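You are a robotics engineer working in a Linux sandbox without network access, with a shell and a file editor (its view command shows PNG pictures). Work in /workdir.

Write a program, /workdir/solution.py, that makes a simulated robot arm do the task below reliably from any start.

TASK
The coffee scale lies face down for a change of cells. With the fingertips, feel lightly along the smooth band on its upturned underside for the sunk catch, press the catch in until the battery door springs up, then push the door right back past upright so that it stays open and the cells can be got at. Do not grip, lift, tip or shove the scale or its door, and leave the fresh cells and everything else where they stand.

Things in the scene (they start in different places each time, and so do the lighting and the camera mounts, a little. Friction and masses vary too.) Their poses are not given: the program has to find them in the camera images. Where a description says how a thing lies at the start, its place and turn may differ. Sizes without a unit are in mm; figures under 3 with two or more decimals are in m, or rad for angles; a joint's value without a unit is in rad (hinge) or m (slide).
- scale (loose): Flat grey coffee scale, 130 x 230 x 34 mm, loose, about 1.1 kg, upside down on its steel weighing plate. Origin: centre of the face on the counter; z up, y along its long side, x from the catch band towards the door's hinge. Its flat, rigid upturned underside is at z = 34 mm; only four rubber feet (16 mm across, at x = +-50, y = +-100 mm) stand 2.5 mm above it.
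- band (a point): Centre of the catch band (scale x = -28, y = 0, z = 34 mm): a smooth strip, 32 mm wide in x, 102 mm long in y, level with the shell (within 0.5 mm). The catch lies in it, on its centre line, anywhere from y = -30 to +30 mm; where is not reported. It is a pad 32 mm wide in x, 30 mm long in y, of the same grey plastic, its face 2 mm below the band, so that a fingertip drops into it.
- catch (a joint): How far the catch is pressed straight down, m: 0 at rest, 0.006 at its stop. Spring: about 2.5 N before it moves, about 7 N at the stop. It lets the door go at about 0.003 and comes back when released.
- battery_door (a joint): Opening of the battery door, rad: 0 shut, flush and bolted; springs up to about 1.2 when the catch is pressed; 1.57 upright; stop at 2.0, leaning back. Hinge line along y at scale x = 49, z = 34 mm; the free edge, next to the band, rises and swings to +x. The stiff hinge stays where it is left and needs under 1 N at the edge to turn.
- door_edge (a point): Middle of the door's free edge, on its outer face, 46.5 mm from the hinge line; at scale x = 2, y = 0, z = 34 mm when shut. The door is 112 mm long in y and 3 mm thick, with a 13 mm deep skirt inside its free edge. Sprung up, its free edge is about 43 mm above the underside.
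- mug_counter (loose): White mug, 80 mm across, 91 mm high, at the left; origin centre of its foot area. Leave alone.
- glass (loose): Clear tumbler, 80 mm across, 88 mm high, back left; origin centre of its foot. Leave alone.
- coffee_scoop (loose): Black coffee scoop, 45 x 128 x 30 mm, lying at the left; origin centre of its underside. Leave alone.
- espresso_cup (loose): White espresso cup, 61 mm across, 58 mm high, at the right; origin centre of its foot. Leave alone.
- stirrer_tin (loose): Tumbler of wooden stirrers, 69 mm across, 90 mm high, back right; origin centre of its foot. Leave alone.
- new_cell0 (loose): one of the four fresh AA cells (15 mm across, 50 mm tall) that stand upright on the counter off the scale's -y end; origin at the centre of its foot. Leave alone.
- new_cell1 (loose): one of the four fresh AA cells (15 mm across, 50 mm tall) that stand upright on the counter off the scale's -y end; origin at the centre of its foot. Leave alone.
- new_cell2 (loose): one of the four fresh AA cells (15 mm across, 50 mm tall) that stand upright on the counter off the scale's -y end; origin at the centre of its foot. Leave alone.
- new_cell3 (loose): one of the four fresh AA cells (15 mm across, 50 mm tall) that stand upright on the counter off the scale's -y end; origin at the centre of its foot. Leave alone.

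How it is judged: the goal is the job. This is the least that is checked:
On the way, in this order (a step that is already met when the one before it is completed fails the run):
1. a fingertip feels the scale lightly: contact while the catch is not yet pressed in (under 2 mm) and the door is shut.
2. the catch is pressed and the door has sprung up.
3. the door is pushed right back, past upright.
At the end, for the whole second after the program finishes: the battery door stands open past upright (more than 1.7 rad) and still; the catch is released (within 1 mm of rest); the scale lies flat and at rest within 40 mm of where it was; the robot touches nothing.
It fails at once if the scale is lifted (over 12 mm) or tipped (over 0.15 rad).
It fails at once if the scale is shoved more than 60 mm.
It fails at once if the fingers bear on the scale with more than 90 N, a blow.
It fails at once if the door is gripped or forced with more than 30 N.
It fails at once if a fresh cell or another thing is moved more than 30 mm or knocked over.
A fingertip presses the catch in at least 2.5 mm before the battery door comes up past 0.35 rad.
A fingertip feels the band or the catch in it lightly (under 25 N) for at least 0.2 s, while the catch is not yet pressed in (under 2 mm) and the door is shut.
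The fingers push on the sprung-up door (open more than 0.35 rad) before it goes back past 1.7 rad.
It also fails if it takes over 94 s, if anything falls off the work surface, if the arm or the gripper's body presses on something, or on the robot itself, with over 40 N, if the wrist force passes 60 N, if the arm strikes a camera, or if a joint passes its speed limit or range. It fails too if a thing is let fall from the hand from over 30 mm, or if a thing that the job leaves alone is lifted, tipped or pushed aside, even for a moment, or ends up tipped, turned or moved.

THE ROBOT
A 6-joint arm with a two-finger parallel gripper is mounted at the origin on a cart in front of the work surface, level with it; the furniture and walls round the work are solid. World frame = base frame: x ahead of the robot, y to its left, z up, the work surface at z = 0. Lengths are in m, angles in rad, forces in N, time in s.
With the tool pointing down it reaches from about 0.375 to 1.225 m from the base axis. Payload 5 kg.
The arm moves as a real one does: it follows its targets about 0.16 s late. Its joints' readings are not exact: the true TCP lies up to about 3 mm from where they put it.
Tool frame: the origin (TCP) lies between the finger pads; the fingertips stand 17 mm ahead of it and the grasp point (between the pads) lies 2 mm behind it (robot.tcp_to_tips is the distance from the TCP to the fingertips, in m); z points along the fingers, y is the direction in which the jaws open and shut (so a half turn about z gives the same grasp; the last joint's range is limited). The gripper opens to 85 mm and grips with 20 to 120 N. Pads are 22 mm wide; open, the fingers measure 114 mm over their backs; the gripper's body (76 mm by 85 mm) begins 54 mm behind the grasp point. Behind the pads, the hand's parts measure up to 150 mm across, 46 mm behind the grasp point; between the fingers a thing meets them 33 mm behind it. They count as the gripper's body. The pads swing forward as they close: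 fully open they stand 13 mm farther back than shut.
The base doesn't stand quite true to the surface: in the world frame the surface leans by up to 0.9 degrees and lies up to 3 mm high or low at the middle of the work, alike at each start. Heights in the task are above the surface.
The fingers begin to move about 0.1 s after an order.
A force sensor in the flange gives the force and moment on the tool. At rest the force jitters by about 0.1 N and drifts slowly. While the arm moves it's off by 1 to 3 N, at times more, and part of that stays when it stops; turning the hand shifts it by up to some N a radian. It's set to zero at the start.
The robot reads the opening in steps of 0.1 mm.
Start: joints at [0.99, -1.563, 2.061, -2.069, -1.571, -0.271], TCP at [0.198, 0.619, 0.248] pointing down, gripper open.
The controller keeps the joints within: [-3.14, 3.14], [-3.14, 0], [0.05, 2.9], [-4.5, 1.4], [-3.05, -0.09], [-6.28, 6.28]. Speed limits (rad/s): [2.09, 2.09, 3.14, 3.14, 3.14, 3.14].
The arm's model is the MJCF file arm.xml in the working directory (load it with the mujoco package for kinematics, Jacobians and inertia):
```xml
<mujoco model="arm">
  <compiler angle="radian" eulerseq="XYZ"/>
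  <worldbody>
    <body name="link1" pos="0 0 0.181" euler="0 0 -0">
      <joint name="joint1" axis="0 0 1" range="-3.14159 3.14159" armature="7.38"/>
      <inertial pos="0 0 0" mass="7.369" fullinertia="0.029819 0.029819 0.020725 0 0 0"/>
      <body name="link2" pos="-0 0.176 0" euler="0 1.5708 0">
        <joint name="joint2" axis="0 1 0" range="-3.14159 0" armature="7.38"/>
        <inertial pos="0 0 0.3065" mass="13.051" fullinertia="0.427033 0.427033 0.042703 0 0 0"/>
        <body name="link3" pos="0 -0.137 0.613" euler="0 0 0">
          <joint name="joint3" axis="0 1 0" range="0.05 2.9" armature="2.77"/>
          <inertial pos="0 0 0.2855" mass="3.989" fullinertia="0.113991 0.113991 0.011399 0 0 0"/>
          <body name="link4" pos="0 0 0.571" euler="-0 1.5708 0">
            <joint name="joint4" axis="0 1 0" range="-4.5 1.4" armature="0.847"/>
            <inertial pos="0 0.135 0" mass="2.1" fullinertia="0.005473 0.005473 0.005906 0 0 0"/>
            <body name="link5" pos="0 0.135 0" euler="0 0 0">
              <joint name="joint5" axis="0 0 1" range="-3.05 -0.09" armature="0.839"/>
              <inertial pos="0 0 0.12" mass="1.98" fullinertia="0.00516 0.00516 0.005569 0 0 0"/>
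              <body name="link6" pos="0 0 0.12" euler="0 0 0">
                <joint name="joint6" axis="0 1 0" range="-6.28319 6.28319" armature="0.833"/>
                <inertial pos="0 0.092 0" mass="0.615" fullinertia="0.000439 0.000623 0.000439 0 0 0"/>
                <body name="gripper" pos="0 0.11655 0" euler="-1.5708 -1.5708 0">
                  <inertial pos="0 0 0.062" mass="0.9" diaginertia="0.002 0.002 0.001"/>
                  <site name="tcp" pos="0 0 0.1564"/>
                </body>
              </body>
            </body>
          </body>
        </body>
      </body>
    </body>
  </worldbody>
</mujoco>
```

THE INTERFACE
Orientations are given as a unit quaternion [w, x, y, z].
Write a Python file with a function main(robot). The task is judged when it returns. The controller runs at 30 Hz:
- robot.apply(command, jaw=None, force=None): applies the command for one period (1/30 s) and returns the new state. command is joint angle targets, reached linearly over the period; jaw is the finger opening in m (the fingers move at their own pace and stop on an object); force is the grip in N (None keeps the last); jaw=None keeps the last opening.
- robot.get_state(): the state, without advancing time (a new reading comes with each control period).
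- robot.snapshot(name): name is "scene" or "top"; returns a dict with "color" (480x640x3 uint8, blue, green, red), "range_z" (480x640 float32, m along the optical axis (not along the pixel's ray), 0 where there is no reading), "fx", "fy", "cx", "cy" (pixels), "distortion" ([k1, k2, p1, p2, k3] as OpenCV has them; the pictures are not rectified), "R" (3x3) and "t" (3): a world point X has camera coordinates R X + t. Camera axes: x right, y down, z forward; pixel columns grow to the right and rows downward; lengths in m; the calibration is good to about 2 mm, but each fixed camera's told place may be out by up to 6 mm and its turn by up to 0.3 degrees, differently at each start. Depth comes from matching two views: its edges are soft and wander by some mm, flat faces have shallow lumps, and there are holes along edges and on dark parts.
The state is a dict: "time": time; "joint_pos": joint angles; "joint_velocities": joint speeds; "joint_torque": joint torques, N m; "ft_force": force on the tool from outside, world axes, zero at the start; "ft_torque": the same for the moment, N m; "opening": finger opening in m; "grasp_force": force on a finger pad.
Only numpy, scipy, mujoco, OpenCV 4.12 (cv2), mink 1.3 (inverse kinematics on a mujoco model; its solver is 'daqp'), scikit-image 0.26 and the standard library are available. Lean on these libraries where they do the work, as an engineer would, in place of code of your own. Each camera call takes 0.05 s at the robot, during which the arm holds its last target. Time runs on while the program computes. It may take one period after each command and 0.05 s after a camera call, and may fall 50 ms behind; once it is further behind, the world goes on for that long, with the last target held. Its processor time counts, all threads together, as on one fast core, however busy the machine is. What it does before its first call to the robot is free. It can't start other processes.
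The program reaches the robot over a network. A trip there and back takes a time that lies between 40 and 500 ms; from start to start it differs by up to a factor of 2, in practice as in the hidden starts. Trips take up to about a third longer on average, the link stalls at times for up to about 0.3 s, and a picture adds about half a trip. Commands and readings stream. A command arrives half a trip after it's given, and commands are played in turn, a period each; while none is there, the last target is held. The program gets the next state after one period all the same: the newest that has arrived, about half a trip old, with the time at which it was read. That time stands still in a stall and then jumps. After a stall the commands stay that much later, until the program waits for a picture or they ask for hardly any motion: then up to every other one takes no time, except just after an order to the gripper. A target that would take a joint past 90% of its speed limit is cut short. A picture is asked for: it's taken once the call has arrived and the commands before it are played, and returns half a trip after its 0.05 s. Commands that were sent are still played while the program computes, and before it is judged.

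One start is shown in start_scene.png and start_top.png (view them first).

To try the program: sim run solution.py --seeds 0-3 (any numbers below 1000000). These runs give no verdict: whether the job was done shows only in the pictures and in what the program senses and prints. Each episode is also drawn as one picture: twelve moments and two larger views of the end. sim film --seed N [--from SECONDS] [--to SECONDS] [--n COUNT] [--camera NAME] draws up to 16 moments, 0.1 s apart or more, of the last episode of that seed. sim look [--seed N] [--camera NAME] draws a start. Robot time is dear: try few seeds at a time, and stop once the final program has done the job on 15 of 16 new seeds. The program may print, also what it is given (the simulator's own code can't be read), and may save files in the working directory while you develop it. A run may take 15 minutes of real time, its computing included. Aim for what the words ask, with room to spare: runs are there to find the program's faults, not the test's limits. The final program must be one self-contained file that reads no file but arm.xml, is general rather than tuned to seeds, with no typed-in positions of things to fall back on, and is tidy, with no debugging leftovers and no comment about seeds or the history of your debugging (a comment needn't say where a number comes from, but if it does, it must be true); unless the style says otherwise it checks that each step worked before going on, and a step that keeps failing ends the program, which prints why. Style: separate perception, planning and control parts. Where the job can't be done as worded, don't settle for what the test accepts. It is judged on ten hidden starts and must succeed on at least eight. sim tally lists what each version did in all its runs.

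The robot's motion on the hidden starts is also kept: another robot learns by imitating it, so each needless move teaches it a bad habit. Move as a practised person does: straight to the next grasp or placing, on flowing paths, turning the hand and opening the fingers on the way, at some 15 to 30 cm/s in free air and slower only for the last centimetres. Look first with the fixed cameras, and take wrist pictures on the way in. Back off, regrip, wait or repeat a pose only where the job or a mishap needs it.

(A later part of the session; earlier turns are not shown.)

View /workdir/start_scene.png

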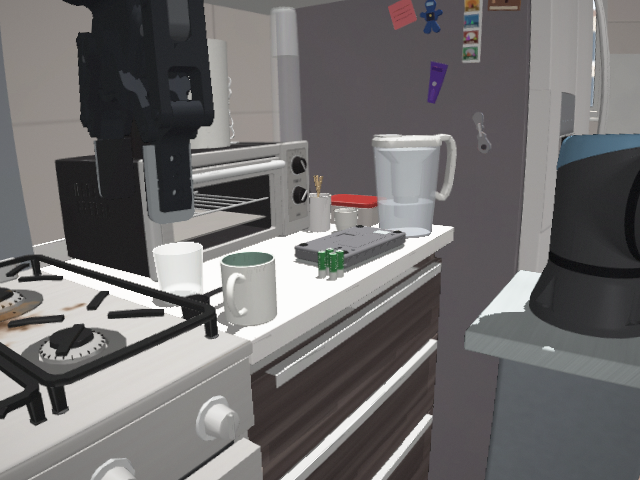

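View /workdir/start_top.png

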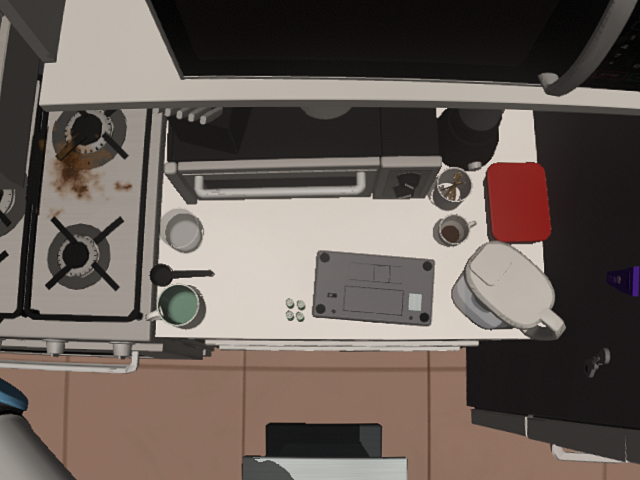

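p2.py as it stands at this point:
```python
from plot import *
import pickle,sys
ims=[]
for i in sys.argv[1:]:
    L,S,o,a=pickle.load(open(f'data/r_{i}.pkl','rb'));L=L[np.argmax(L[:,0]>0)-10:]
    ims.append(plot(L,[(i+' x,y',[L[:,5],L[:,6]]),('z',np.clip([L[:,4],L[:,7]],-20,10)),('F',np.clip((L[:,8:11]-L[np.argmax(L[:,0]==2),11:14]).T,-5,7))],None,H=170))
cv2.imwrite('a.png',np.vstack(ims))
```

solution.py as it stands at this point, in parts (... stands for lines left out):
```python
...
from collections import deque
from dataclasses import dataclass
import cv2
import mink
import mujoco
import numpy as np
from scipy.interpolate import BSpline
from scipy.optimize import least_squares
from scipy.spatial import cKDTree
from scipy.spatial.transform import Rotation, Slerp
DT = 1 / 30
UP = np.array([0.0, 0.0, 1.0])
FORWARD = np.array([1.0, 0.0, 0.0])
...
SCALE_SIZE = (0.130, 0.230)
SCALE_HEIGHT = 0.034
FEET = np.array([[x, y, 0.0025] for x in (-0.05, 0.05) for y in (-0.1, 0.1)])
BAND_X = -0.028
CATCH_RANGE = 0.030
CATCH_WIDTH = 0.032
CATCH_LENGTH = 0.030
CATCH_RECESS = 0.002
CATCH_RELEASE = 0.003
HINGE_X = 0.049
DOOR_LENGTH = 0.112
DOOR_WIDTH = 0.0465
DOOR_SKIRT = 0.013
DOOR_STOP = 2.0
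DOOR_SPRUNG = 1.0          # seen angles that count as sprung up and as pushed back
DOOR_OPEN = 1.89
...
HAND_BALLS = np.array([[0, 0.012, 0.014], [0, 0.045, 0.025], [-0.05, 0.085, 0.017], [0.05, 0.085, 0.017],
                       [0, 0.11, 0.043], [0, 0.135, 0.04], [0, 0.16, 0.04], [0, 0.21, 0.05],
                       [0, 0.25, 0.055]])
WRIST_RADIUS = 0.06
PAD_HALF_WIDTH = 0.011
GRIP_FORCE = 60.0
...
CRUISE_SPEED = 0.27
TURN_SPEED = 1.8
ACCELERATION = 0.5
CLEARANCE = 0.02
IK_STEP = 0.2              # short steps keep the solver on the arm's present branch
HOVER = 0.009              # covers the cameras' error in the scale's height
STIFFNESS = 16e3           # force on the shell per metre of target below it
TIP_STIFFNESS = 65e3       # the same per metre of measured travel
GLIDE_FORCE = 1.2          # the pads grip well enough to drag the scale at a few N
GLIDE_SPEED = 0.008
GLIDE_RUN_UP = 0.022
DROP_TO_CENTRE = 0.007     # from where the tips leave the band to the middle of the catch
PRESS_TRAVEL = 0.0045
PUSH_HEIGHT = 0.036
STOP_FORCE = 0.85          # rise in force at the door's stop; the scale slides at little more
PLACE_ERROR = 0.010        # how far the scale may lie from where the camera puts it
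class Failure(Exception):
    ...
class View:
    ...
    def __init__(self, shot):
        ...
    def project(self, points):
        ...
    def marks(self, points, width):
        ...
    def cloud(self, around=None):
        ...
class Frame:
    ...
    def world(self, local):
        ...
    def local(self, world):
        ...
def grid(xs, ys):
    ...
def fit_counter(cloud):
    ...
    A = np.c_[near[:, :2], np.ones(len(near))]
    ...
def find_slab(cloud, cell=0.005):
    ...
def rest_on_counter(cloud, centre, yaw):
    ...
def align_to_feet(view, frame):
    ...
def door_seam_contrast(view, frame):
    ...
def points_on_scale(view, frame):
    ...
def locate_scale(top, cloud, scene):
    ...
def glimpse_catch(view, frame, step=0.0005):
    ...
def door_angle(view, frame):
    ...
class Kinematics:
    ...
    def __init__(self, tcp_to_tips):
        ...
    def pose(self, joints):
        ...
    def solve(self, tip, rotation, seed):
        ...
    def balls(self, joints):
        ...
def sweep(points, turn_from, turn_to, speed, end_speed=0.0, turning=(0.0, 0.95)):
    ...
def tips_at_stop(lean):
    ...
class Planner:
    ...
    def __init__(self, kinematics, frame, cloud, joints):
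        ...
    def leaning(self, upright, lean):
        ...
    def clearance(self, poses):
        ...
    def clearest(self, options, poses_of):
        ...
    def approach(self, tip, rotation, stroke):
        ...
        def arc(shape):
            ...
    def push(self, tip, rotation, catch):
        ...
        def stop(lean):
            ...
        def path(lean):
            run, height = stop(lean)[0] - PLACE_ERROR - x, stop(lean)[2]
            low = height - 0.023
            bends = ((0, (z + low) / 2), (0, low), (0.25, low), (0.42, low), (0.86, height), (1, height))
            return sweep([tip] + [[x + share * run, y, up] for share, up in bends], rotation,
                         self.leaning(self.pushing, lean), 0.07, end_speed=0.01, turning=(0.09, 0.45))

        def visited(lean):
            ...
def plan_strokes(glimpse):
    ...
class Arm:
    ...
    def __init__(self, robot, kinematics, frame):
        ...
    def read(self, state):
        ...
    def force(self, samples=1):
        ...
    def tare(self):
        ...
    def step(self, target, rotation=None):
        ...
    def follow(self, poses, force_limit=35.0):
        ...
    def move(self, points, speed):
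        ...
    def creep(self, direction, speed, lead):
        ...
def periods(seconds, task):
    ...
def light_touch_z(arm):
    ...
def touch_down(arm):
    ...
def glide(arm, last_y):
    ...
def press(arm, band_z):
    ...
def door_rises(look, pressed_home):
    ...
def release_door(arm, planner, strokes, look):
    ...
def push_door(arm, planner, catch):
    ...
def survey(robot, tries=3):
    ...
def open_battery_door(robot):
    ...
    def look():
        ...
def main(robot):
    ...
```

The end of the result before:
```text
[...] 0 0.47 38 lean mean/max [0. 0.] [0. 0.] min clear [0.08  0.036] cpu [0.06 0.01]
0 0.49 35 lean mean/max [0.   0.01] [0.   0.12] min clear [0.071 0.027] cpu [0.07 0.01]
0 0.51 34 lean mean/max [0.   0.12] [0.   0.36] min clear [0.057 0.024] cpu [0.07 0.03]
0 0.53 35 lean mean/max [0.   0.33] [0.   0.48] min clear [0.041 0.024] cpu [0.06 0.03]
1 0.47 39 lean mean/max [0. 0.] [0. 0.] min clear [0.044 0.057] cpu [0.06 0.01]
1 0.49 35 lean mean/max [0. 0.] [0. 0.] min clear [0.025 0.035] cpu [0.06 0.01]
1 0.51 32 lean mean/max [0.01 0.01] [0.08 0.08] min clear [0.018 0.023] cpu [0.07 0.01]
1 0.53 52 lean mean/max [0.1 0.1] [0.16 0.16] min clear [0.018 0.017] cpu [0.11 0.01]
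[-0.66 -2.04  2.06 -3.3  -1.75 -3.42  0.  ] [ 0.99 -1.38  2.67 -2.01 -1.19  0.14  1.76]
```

```bash
cd /workdir; cat solution.py wrap.py > dev.py; (cat solution.py wrap.py; tail -2 f4.py) > f4b.py
(sim run dev.py --seeds 306; sim run dev.py --seeds 9; sim run f4b.py --seeds 100) | grep -v -e Warn -e "print(" > o.txt;grep -e ran -e peaks -e MOVED -e stands -e Stopped -e door_a -e lean o.txt; python3 p2.py $(awk '$1=="id"{print $2}' o.txt | head -3); sim film --seed 9 --from 13 --to 18 --n 12 --camera scene
```

View /workdir/a.png

```text
seed 306: ran (22.48 s, 0.06 s of it while the program computed)
  peaks (forces smoothed over 0.04 s; joint_speed as a share of its limit): {'wrist_N': 10.29, 'joint_speed': 0.52}
    door_angle 0.88 t=12.64 
    door_angle 1.12 t=12.64 
    door_angle 1.96 t=18.06 
    The battery door stands open.
    lean 5.0 xmax 47.7
    MOVED [ 1.4  0.2 -0. ] -0.2
seed 9: ran (21.55 s, 0.05 s of it while the program computed)
  peaks (forces smoothed over 0.04 s; joint_speed as a share of its limit): {'wrist_N': 15.84, 'joint_speed': 0.53}
    door_angle 1.0 t=13.13 
    door_angle 2.06 t=17.38 
    The battery door stands open.
    lean 0.0 xmax 39.5
    MOVED [ 2.  -0.1 -0. ] -0.0
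seed 100: ran (24.13 s, 0.05 s of it while the program computed)
  peaks (forces smoothed over 0.04 s; joint_speed as a share of its limit): {'wrist_N': 14.07, 'joint_speed': 0.56}
    door_angle 1.12 t=14.43 
    door_angle 2.04 t=20.18 
    The battery door stands open.
    lean 28.0 xmax 57.1
    MOVED [ 1.3  0.2 -0. ] -0.1
picture: /workdir/pics/part_0_9.png
```

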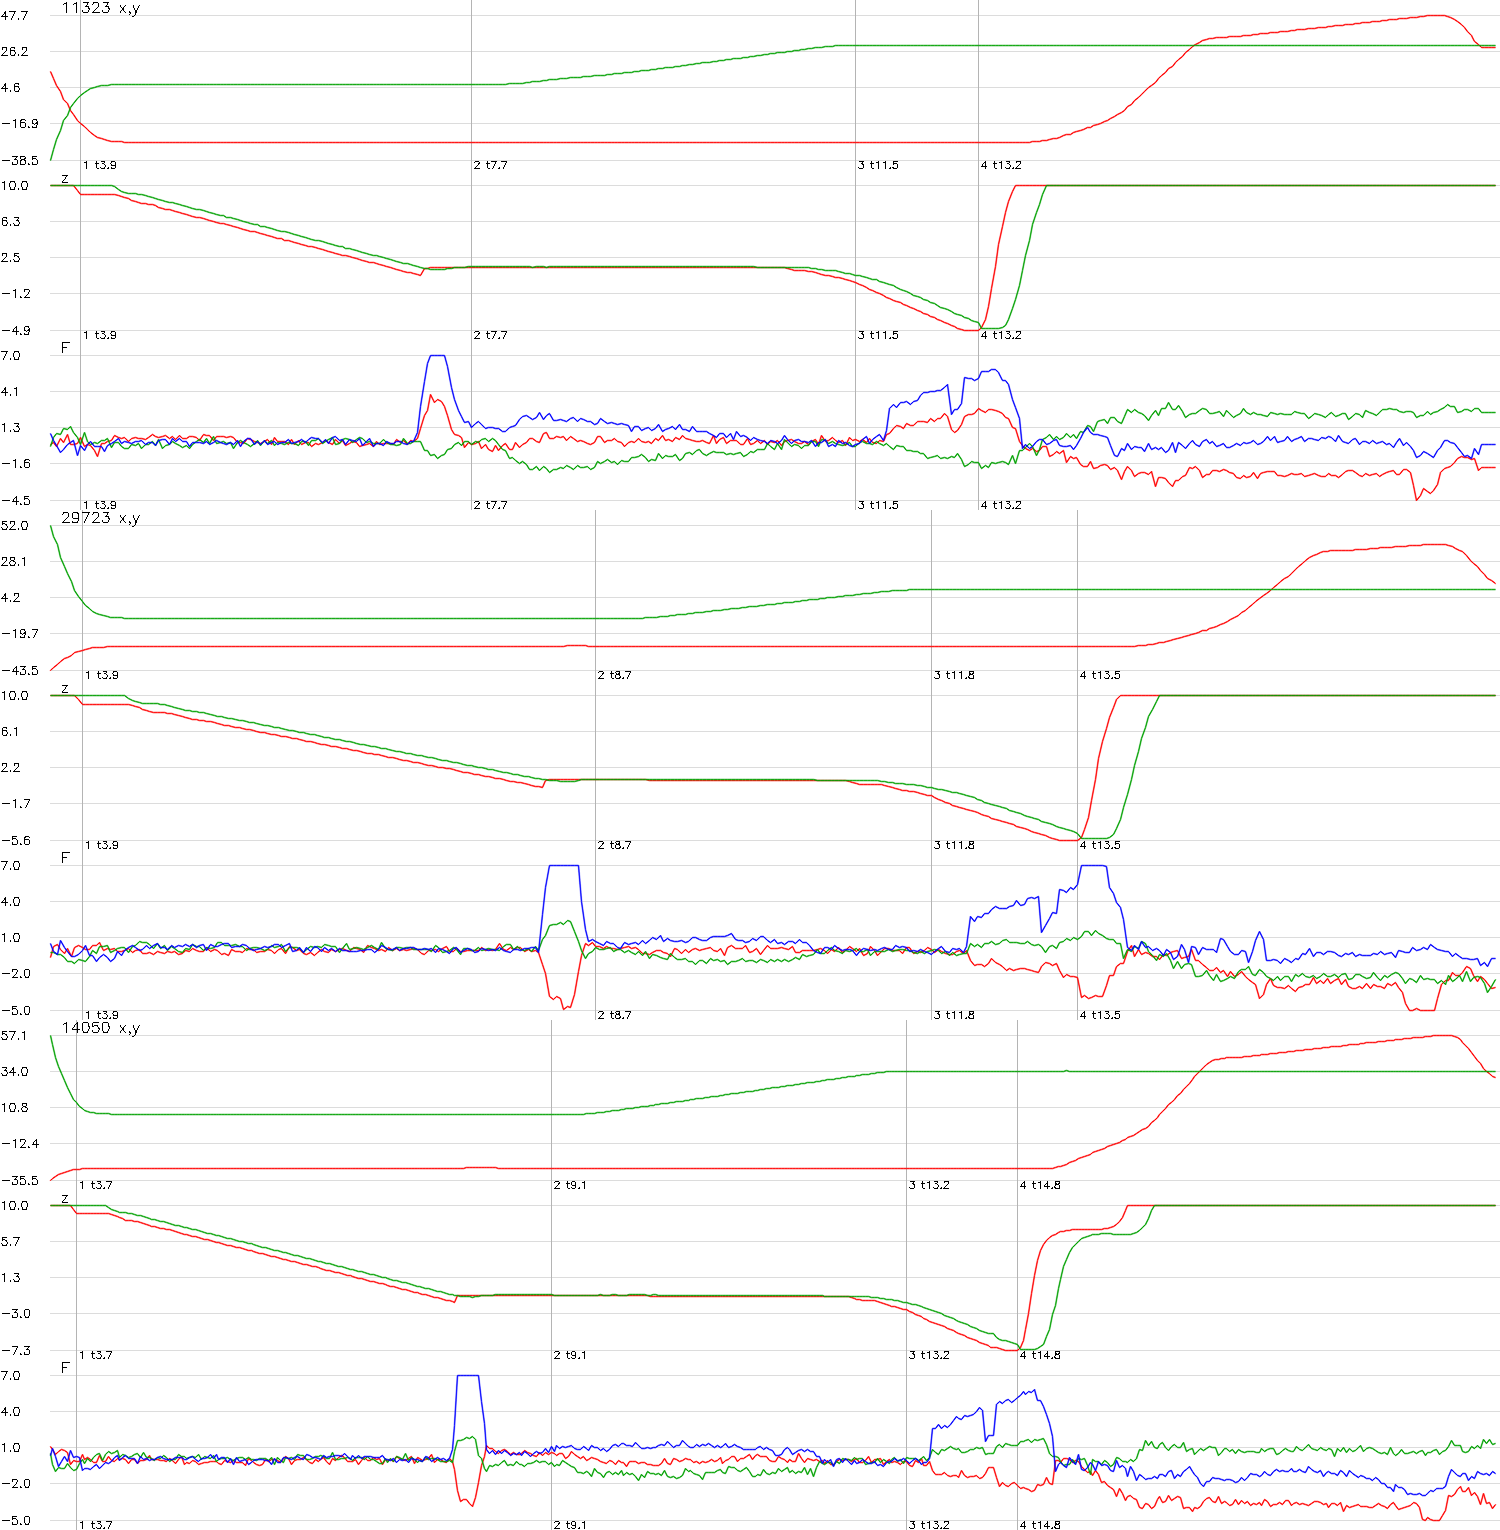

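View /workdir/pics/part_0_9.png

```bash
cd /workdir; sed -i 's/low = height - 0.023$/low = catch[2] + 0.013/' solution.py; sed -n 1,75p solution.py; python3 -m pyflakes solution.py; grep -o '^[A-Z_]* =' solution.py | while read n _; do [ $(grep -cw $n solution.py) -lt 2 ] && echo unused $n; done; python3 t6.py | grep -c FAIL; sim run solution.py --seeds 400-407 | grep -v -e printed
```

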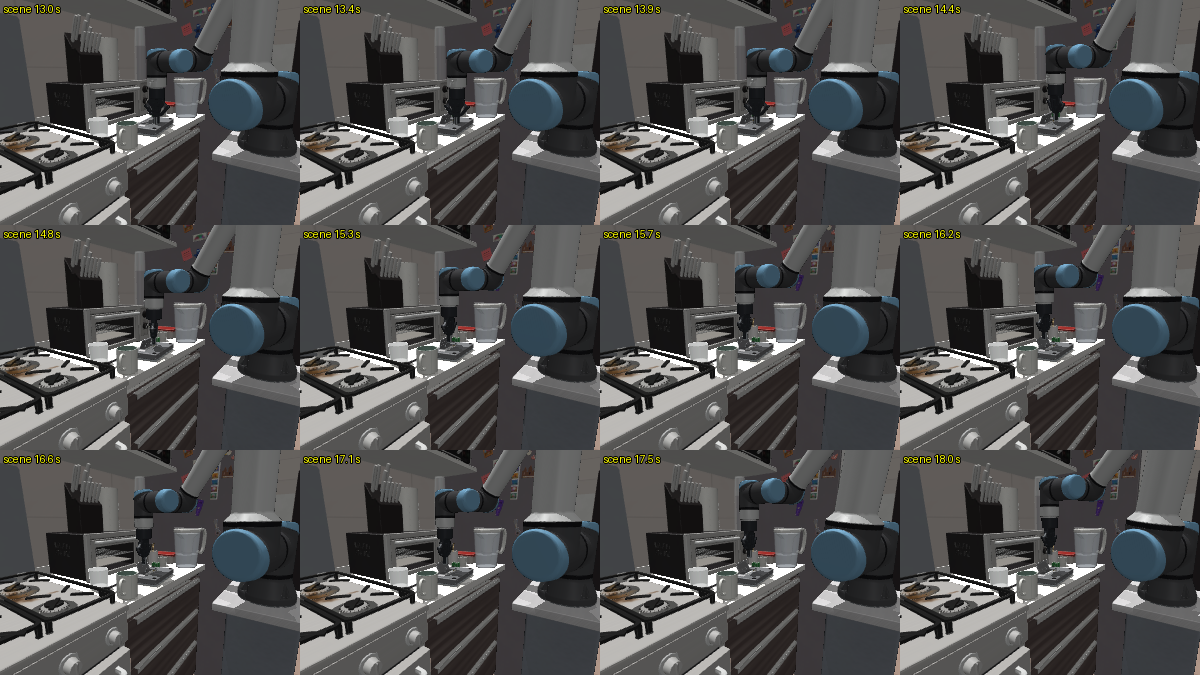

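```text
"""Open the battery door of an upturned coffee scale.

The top camera locates the scale, and the faint seams in its band suggest where to start feeling.
The shut fingertips land on the band, glide along it until they drop into the catch, press the
catch in, and push the sprung door back to its stop. The scene camera confirms the door's angle.
Units are m, rad, N and s.
"""
from collections import deque
from dataclasses import dataclass

import cv2
import mink
import mujoco
import numpy as np
from scipy.interpolate import BSpline
from scipy.optimize import least_squares
from scipy.spatial import cKDTree
from scipy.spatial.transform import Rotation, Slerp

DT = 1 / 30
UP = np.array([0.0, 0.0, 1.0])
FORWARD = np.array([1.0, 0.0, 0.0])

# The scale, in its own axes, with heights taken from its upturned underside.
SCALE_SIZE = (0.130, 0.230)
SCALE_HEIGHT = 0.034
FEET = np.array([[x, y, 0.0025] for x in (-0.05, 0.05) for y in (-0.1, 0.1)])
BAND_X = -0.028
CATCH_RANGE = 0.030
CATCH_WIDTH = 0.032
CATCH_LENGTH = 0.030
CATCH_RECESS = 0.002
CATCH_RELEASE = 0.003
HINGE_X = 0.049
DOOR_LENGTH = 0.112
DOOR_WIDTH = 0.0465
DOOR_SKIRT = 0.013
DOOR_STOP = 2.0
DOOR_SPRUNG = 1.0          # seen angles that count as sprung up and as pushed back
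DOOR_OPEN = 1.89

# The shut hand: balls (offset along the jaw axis, distance behind the tips, radius).
HAND_BALLS = np.array([[0, 0.012, 0.014], [0, 0.045, 0.025], [-0.05, 0.085, 0.017], [0.05, 0.085, 0.017],
                       [0, 0.11, 0.043], [0, 0.135, 0.04], [0, 0.16, 0.04], [0, 0.21, 0.05],
                       [0, 0.25, 0.055]])
WRIST_RADIUS = 0.06
PAD_HALF_WIDTH = 0.011
GRIP_FORCE = 60.0

# Motion and touch.
CRUISE_SPEED = 0.27
TURN_SPEED = 1.8
ACCELERATION = 0.5
CLEARANCE = 0.02
IK_STEP = 0.2              # short steps keep the solver on the arm's present branch
HOVER = 0.009              # covers the cameras' error in the scale's height
STIFFNESS = 16e3           # force on the shell per metre of target below it
TIP_STIFFNESS = 65e3       # the same per metre of measured travel
GLIDE_FORCE = 1.2          # the pads grip well enough to drag the scale at a few N
GLIDE_SPEED = 0.008
GLIDE_RUN_UP = 0.022
DROP_TO_CENTRE = 0.007     # from where the tips leave the band to the middle of the catch
PRESS_TRAVEL = 0.0045
PUSH_HEIGHT = 0.036
STOP_FORCE = 0.85          # rise in force at the door's stop; the scale slides at little more
PLACE_ERROR = 0.010        # how far the scale may lie from where the camera puts it


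class Failure(Exception):
    """A step of the job could not be done."""


# ------------------------------------------------------------------ perception

class View:
0
seed 400: ran (18.19 s)
  peaks (forces smoothed over 0.04 s; joint_speed as a share of its limit): {'wrist_N': 16.7, 'joint_speed': 0.53}
    The battery door stands open.
seed 401: ran (19.25 s, 0.05 s of it while the program computed)
  peaks (forces smoothed over 0.04 s; joint_speed as a share of its limit): {'wrist_N': 12.14, 'joint_speed': 0.53}
    The battery door stands open.
seed 402: ran (20.23 s)
  peaks (forces smoothed over 0.04 s; joint_speed as a share of its limit): {'wrist_N': 17.4, 'joint_speed': 0.53}
    The battery door stands open.
seed 403: ran (19.43 s, 0.07 s of it while the program computed)
  peaks (forces smoothed over 0.04 s; joint_speed as a share of its limit): {'wrist_N': 9.62, 'joint_speed': 0.53}
    The battery door stands open.
seed 404: ran (15.97 s, 0.05 s of it while the program computed)
  peaks (forces smoothed over 0.04 s; joint_speed as a share of its limit): {'wrist_N': 12.82, 'joint_speed': 0.53}
    The battery door stands open.
seed 405: ran (17.17 s, 0.05 s of it while the program computed)
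  peaks (forces smoothed over 0.04 s; joint_speed as a share of its limit): {'wrist_N': 14.74, 'joint_speed': 0.52}
    The battery door stands open.
seed 406: ran (17.76 s, 0.05 s of it while the program computed)
  peaks (forces smoothed over 0.04 s; joint_speed as a share of its limit): {'wrist_N': 17.56, 'joint_speed': 0.53}
    The battery door stands open.
seed 407: ran (21.93 s, 0.05 s of it while the program computed)
  peaks (forces smoothed over 0.04 s; joint_speed as a share of its limit): {'wrist_N': 16.94, 'joint_speed': 0.52}
    The battery door stands open.
seed 400 drawn, picture: /workdir/pics/film_71_400.png
seed 401 drawn, picture: /workdir/pics/film_71_401.png
seed 402 drawn, picture: /workdir/pics/film_71_402.png
seed 403 drawn, picture: /workdir/pics/film_71_403.png
seed 404 drawn, picture: /workdir/pics/film_71_404.png
seed 405 drawn, picture: /workdir/pics/film_71_405.png
seed 406 drawn, picture: /workdir/pics/film_71_406.png
seed 407 drawn, picture: /workdir/pics/film_71_407.png
8 run
```

```bash
cd /workdir; sim run solution.py --seeds 408-415 | grep -v -e printed -e drawn; python3 - <<'E'
import cv2,glob,numpy as np,os
T=[]
for s in range(400,416):
    f=max(glob.glob(f'pics/film_*_{s}.png'),key=os.path.getmtime);im=cv2.imread(f)
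    a=cv2.resize(im[675+150:675+330,140:500],(400,200),interpolation=2);b=cv2.resize(im[675+170:675+310,800:1010],(400,266),interpolation=2)
    cv2.putText(a,str(s),(5,20),0,.7,(0,0,255),2);T.append(np.vstack([a,b]))
cv2.imwrite('a.png',np.vstack([np.hstack(T[i:i+4]) for i in range(0,16,4)]))
E
sim tally
```

View /workdir/a.png

```text
seed 408: ran (19.2 s, 0.06 s of it while the program computed)
  peaks (forces smoothed over 0.04 s; joint_speed as a share of its limit): {'wrist_N': 14.7, 'joint_speed': 0.53}
    The battery door stands open.
seed 409: ran (20.49 s, 0.05 s of it while the program computed)
  peaks (forces smoothed over 0.04 s; joint_speed as a share of its limit): {'wrist_N': 14.84, 'joint_speed': 0.54}
    The battery door stands open.
seed 410: ran (19.71 s, 0.07 s of it while the program computed)
  peaks (forces smoothed over 0.04 s; joint_speed as a share of its limit): {'wrist_N': 10.67, 'joint_speed': 0.53}
    The battery door stands open.
seed 411: ran (20.15 s, 0.06 s of it while the program computed)
  peaks (forces smoothed over 0.04 s; joint_speed as a share of its limit): {'wrist_N': 14.86, 'joint_speed': 0.52}
    The battery door stands open.
seed 412: ran (20.52 s, 0.06 s of it while the program computed)
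  peaks (forces smoothed over 0.04 s; joint_speed as a share of its limit): {'wrist_N': 16.45, 'joint_speed': 0.53}
    The battery door stands open.
seed 413: ran (22.47 s, 0.05 s of it while the program computed)
  peaks (forces smoothed over 0.04 s; joint_speed as a share of its limit): {'wrist_N': 12.64, 'joint_speed': 0.53}
    The battery door stands open.
seed 414: ran (22.2 s, 0.07 s of it while the program computed)
  peaks (forces smoothed over 0.04 s; joint_speed as a share of its limit): {'wrist_N': 15.23, 'joint_speed': 0.53}
    The battery door stands open.
seed 415: ran (17.17 s, 0.05 s of it while the program computed)
  peaks (forces smoothed over 0.04 s; joint_speed as a share of its limit): {'wrist_N': 13.42, 'joint_speed': 0.53}
    The battery door stands open.
8 run
versions 1-11: 31 runs
version 12, dev.py: 3 runs, on seeds 100,103,106; peak wrist force 18 N, highest fall 0 mm, largest shift of a thing to be left alone 2 mm
version 13, dev.py: 2 runs, on seeds 103,106; peak wrist force 18 N, highest fall 0 mm, largest shift of a thing to be left alone 3 mm
version 14, dev.py: 3 runs, on seeds 5,103,106; peak wrist force 18 N, highest fall 0 mm, largest shift of a thing to be left alone 3 mm
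version 15, solution.py: 8 runs, on seeds 200-207; peak wrist force 19 N, highest fall 0 mm, largest shift of a thing to be left alone 2 mm
version 16, solution.py: 8 runs, on seeds 300-307; peak wrist force 18 N, highest fall 0 mm, largest shift of a thing to be left alone 2 mm
version 17, dev.py: 1 runs, on seeds 306; peak wrist force 10 N, highest fall 0 mm, largest shift of a thing to be left alone 10 mm
version 18, f4.py: 1 runs, on seeds 6; peak wrist force 16 N, highest fall 0 mm, largest shift of a thing to be left alone 2 mm
version 19, dev.py: 2 runs, on seeds 7,306; peak wrist force 16 N, highest fall 0 mm, largest shift of a thing to be left alone 2 mm
version 20, f4b.py: 1 runs, on seeds 6; peak wrist force 16 N, highest fall 0 mm, largest shift of a thing to be left alone 2 mm
version 21, dev.py: 2 runs, on seeds 9,306; peak wrist force 16 N, highest fall 0 mm, largest shift of a thing to be left alone 2 mm
version 22, f4b.py: 1 runs, on seeds 100; peak wrist force 14 N, highest fall 0 mm, largest shift of a thing to be left alone 2 mm
version 23, solution.py as it stands: 16 runs, on seeds 400-415; peak wrist force 18 N, highest fall 0 mm, largest shift of a thing to be left alone 4 mm
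```

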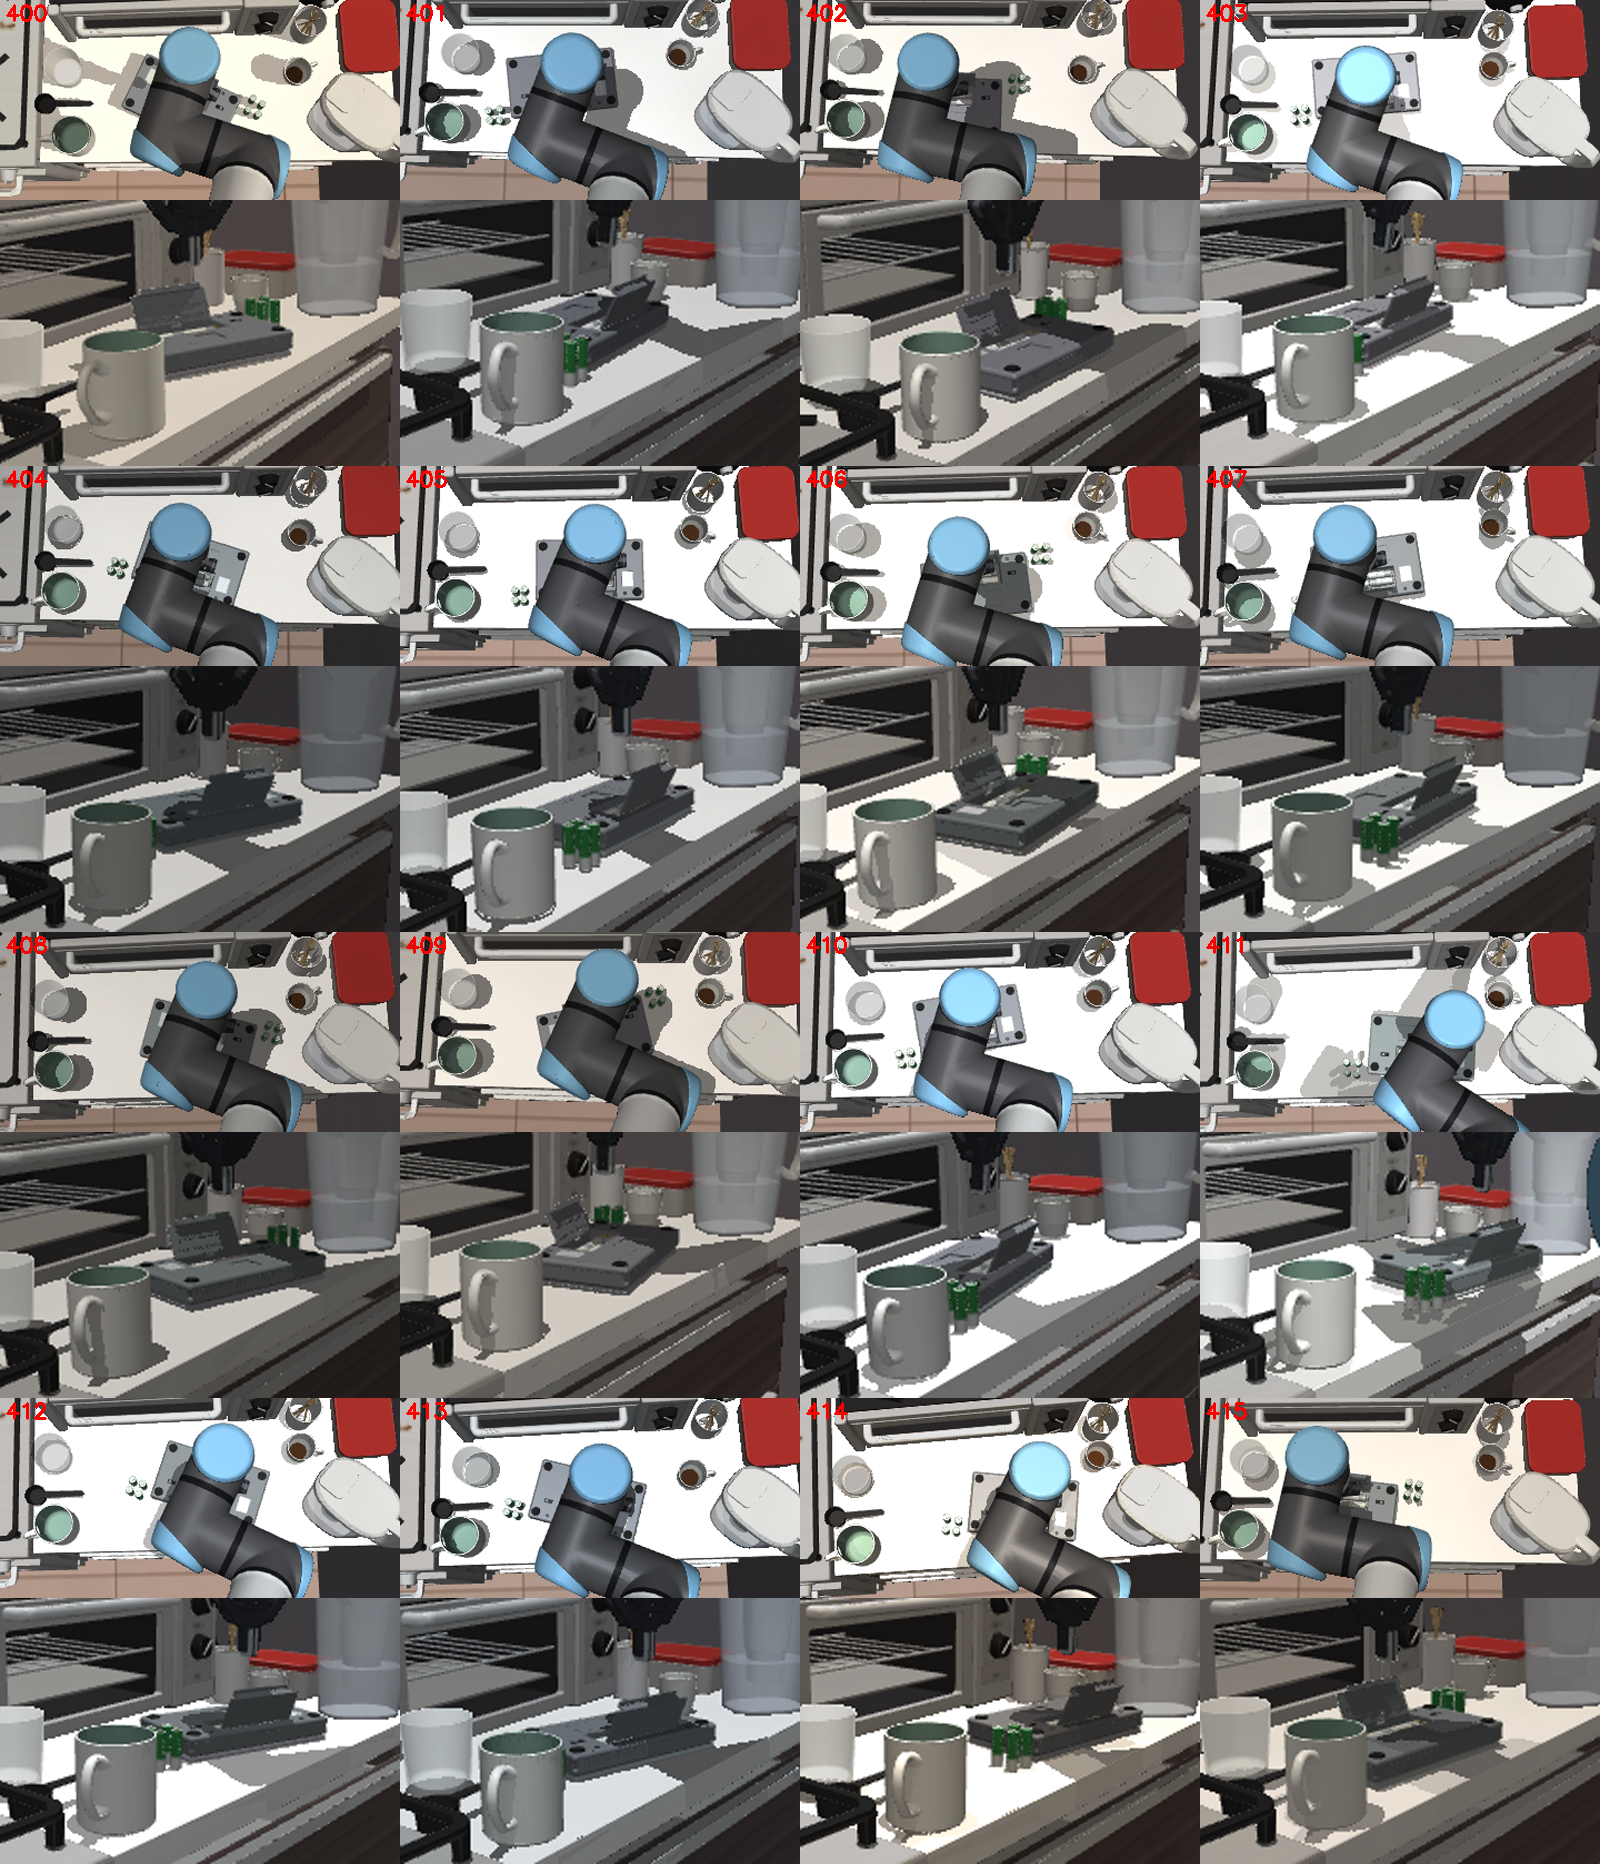

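```bash
cd /workdir; python3 - <<'E'
import pickle,cv2,numpy as np
A=[]
for i in(11323,29723,14050,14961):
    S=pickle.load(open(f'data/r_{i}.pkl','rb'))[1];a,b=(s['color'][160:350,130:530] for s in(S[0],S[-1]))
    A.append(cv2.resize(np.hstack([b,cv2.convertScaleAbs(cv2.absdiff(a,b),alpha=3)]),None,fx=1.8,fy=1.8))
cv2.imwrite('/tmp/diff.png',np.vstack(A))
E
mkdir -p /tmp/dev; for f in *.py; do [ $f = solution.py ] || mv $f /tmp/dev; done; mv data a.png b.png c.png o.txt /tmp/dev; rm -rf __pycache__; ls; grep -n -i -e seed -e print solution.py; sim tally | tail -1
```

View /tmp/diff.png

```text
arm.xml
pics
solution.py
start_scene.png
start_top.png
268:    def solve(self, tip, rotation, seed):
269:        self.config.update(seed)
616:        print("The battery door stands open.")
618:        print(f"Stopped: {reason}.")
version 23, solution.py as it stands: 16 runs, on seeds 400-415; peak wrist force 18 N, highest fall 0 mm, largest shift of a thing to be left alone 4 mm
```

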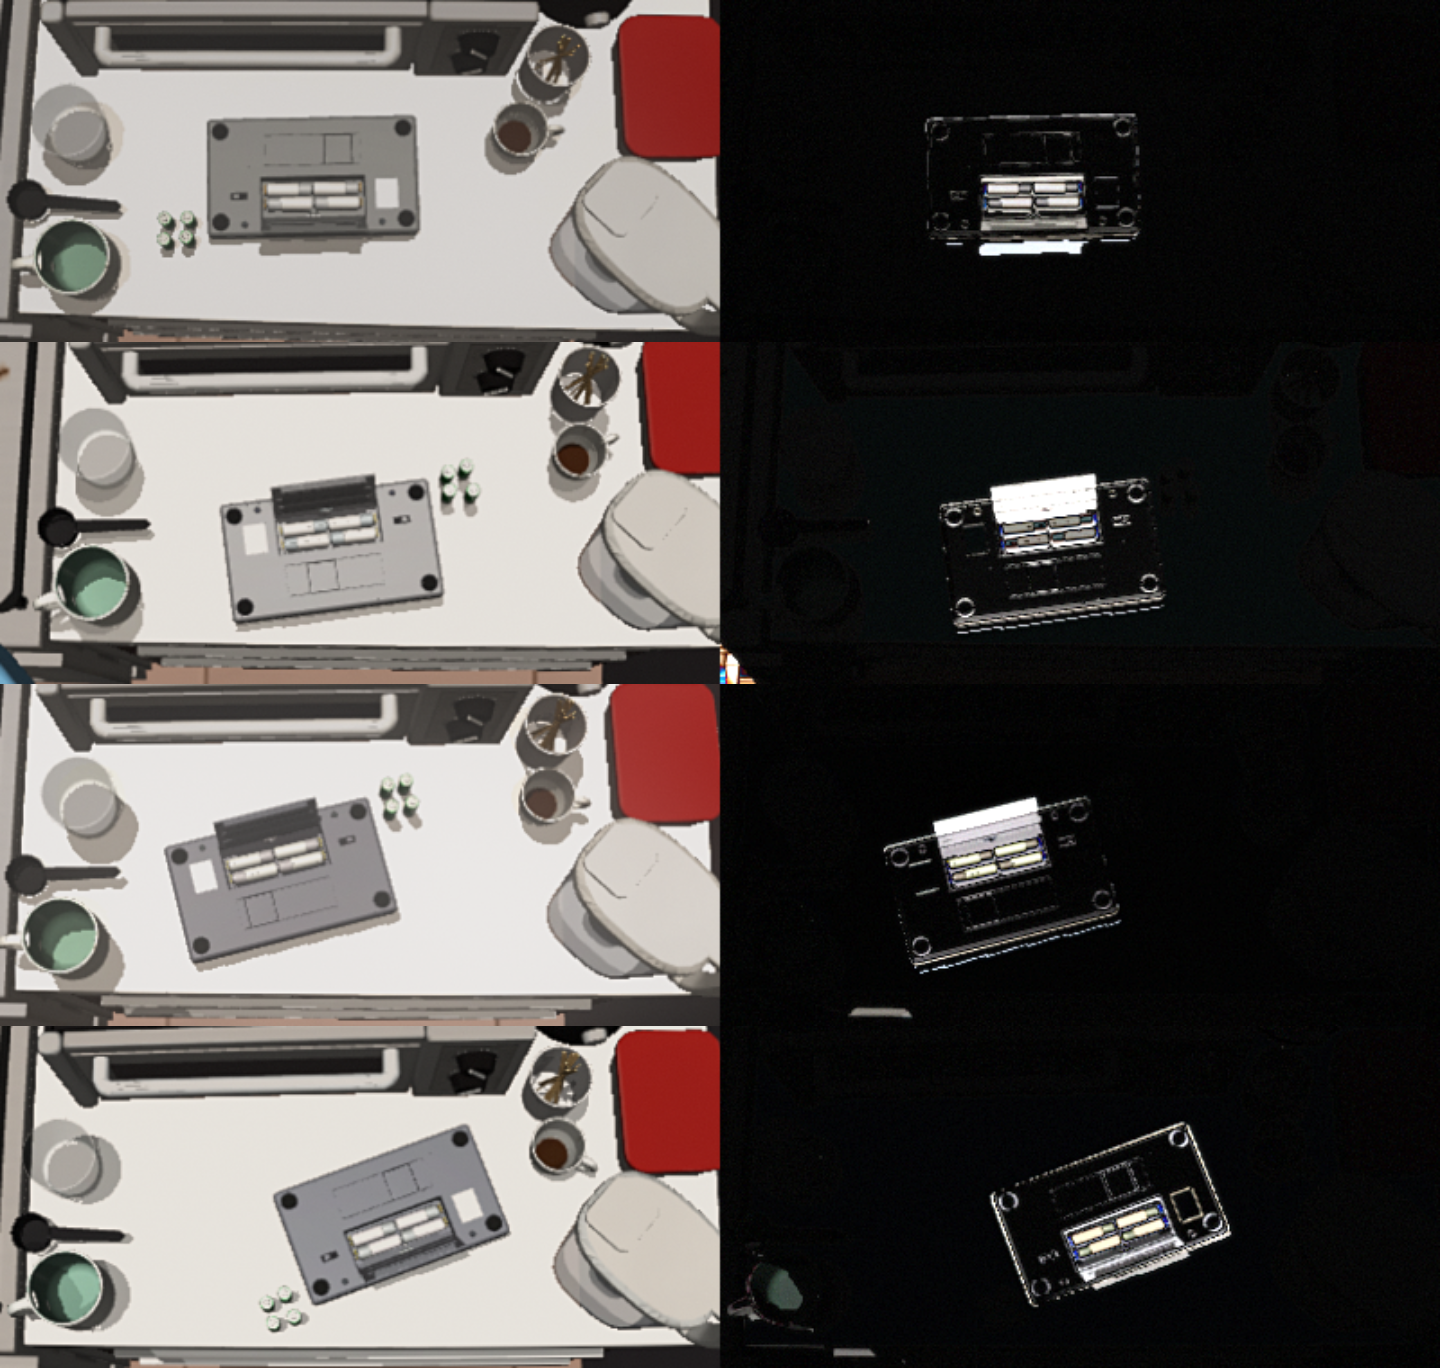

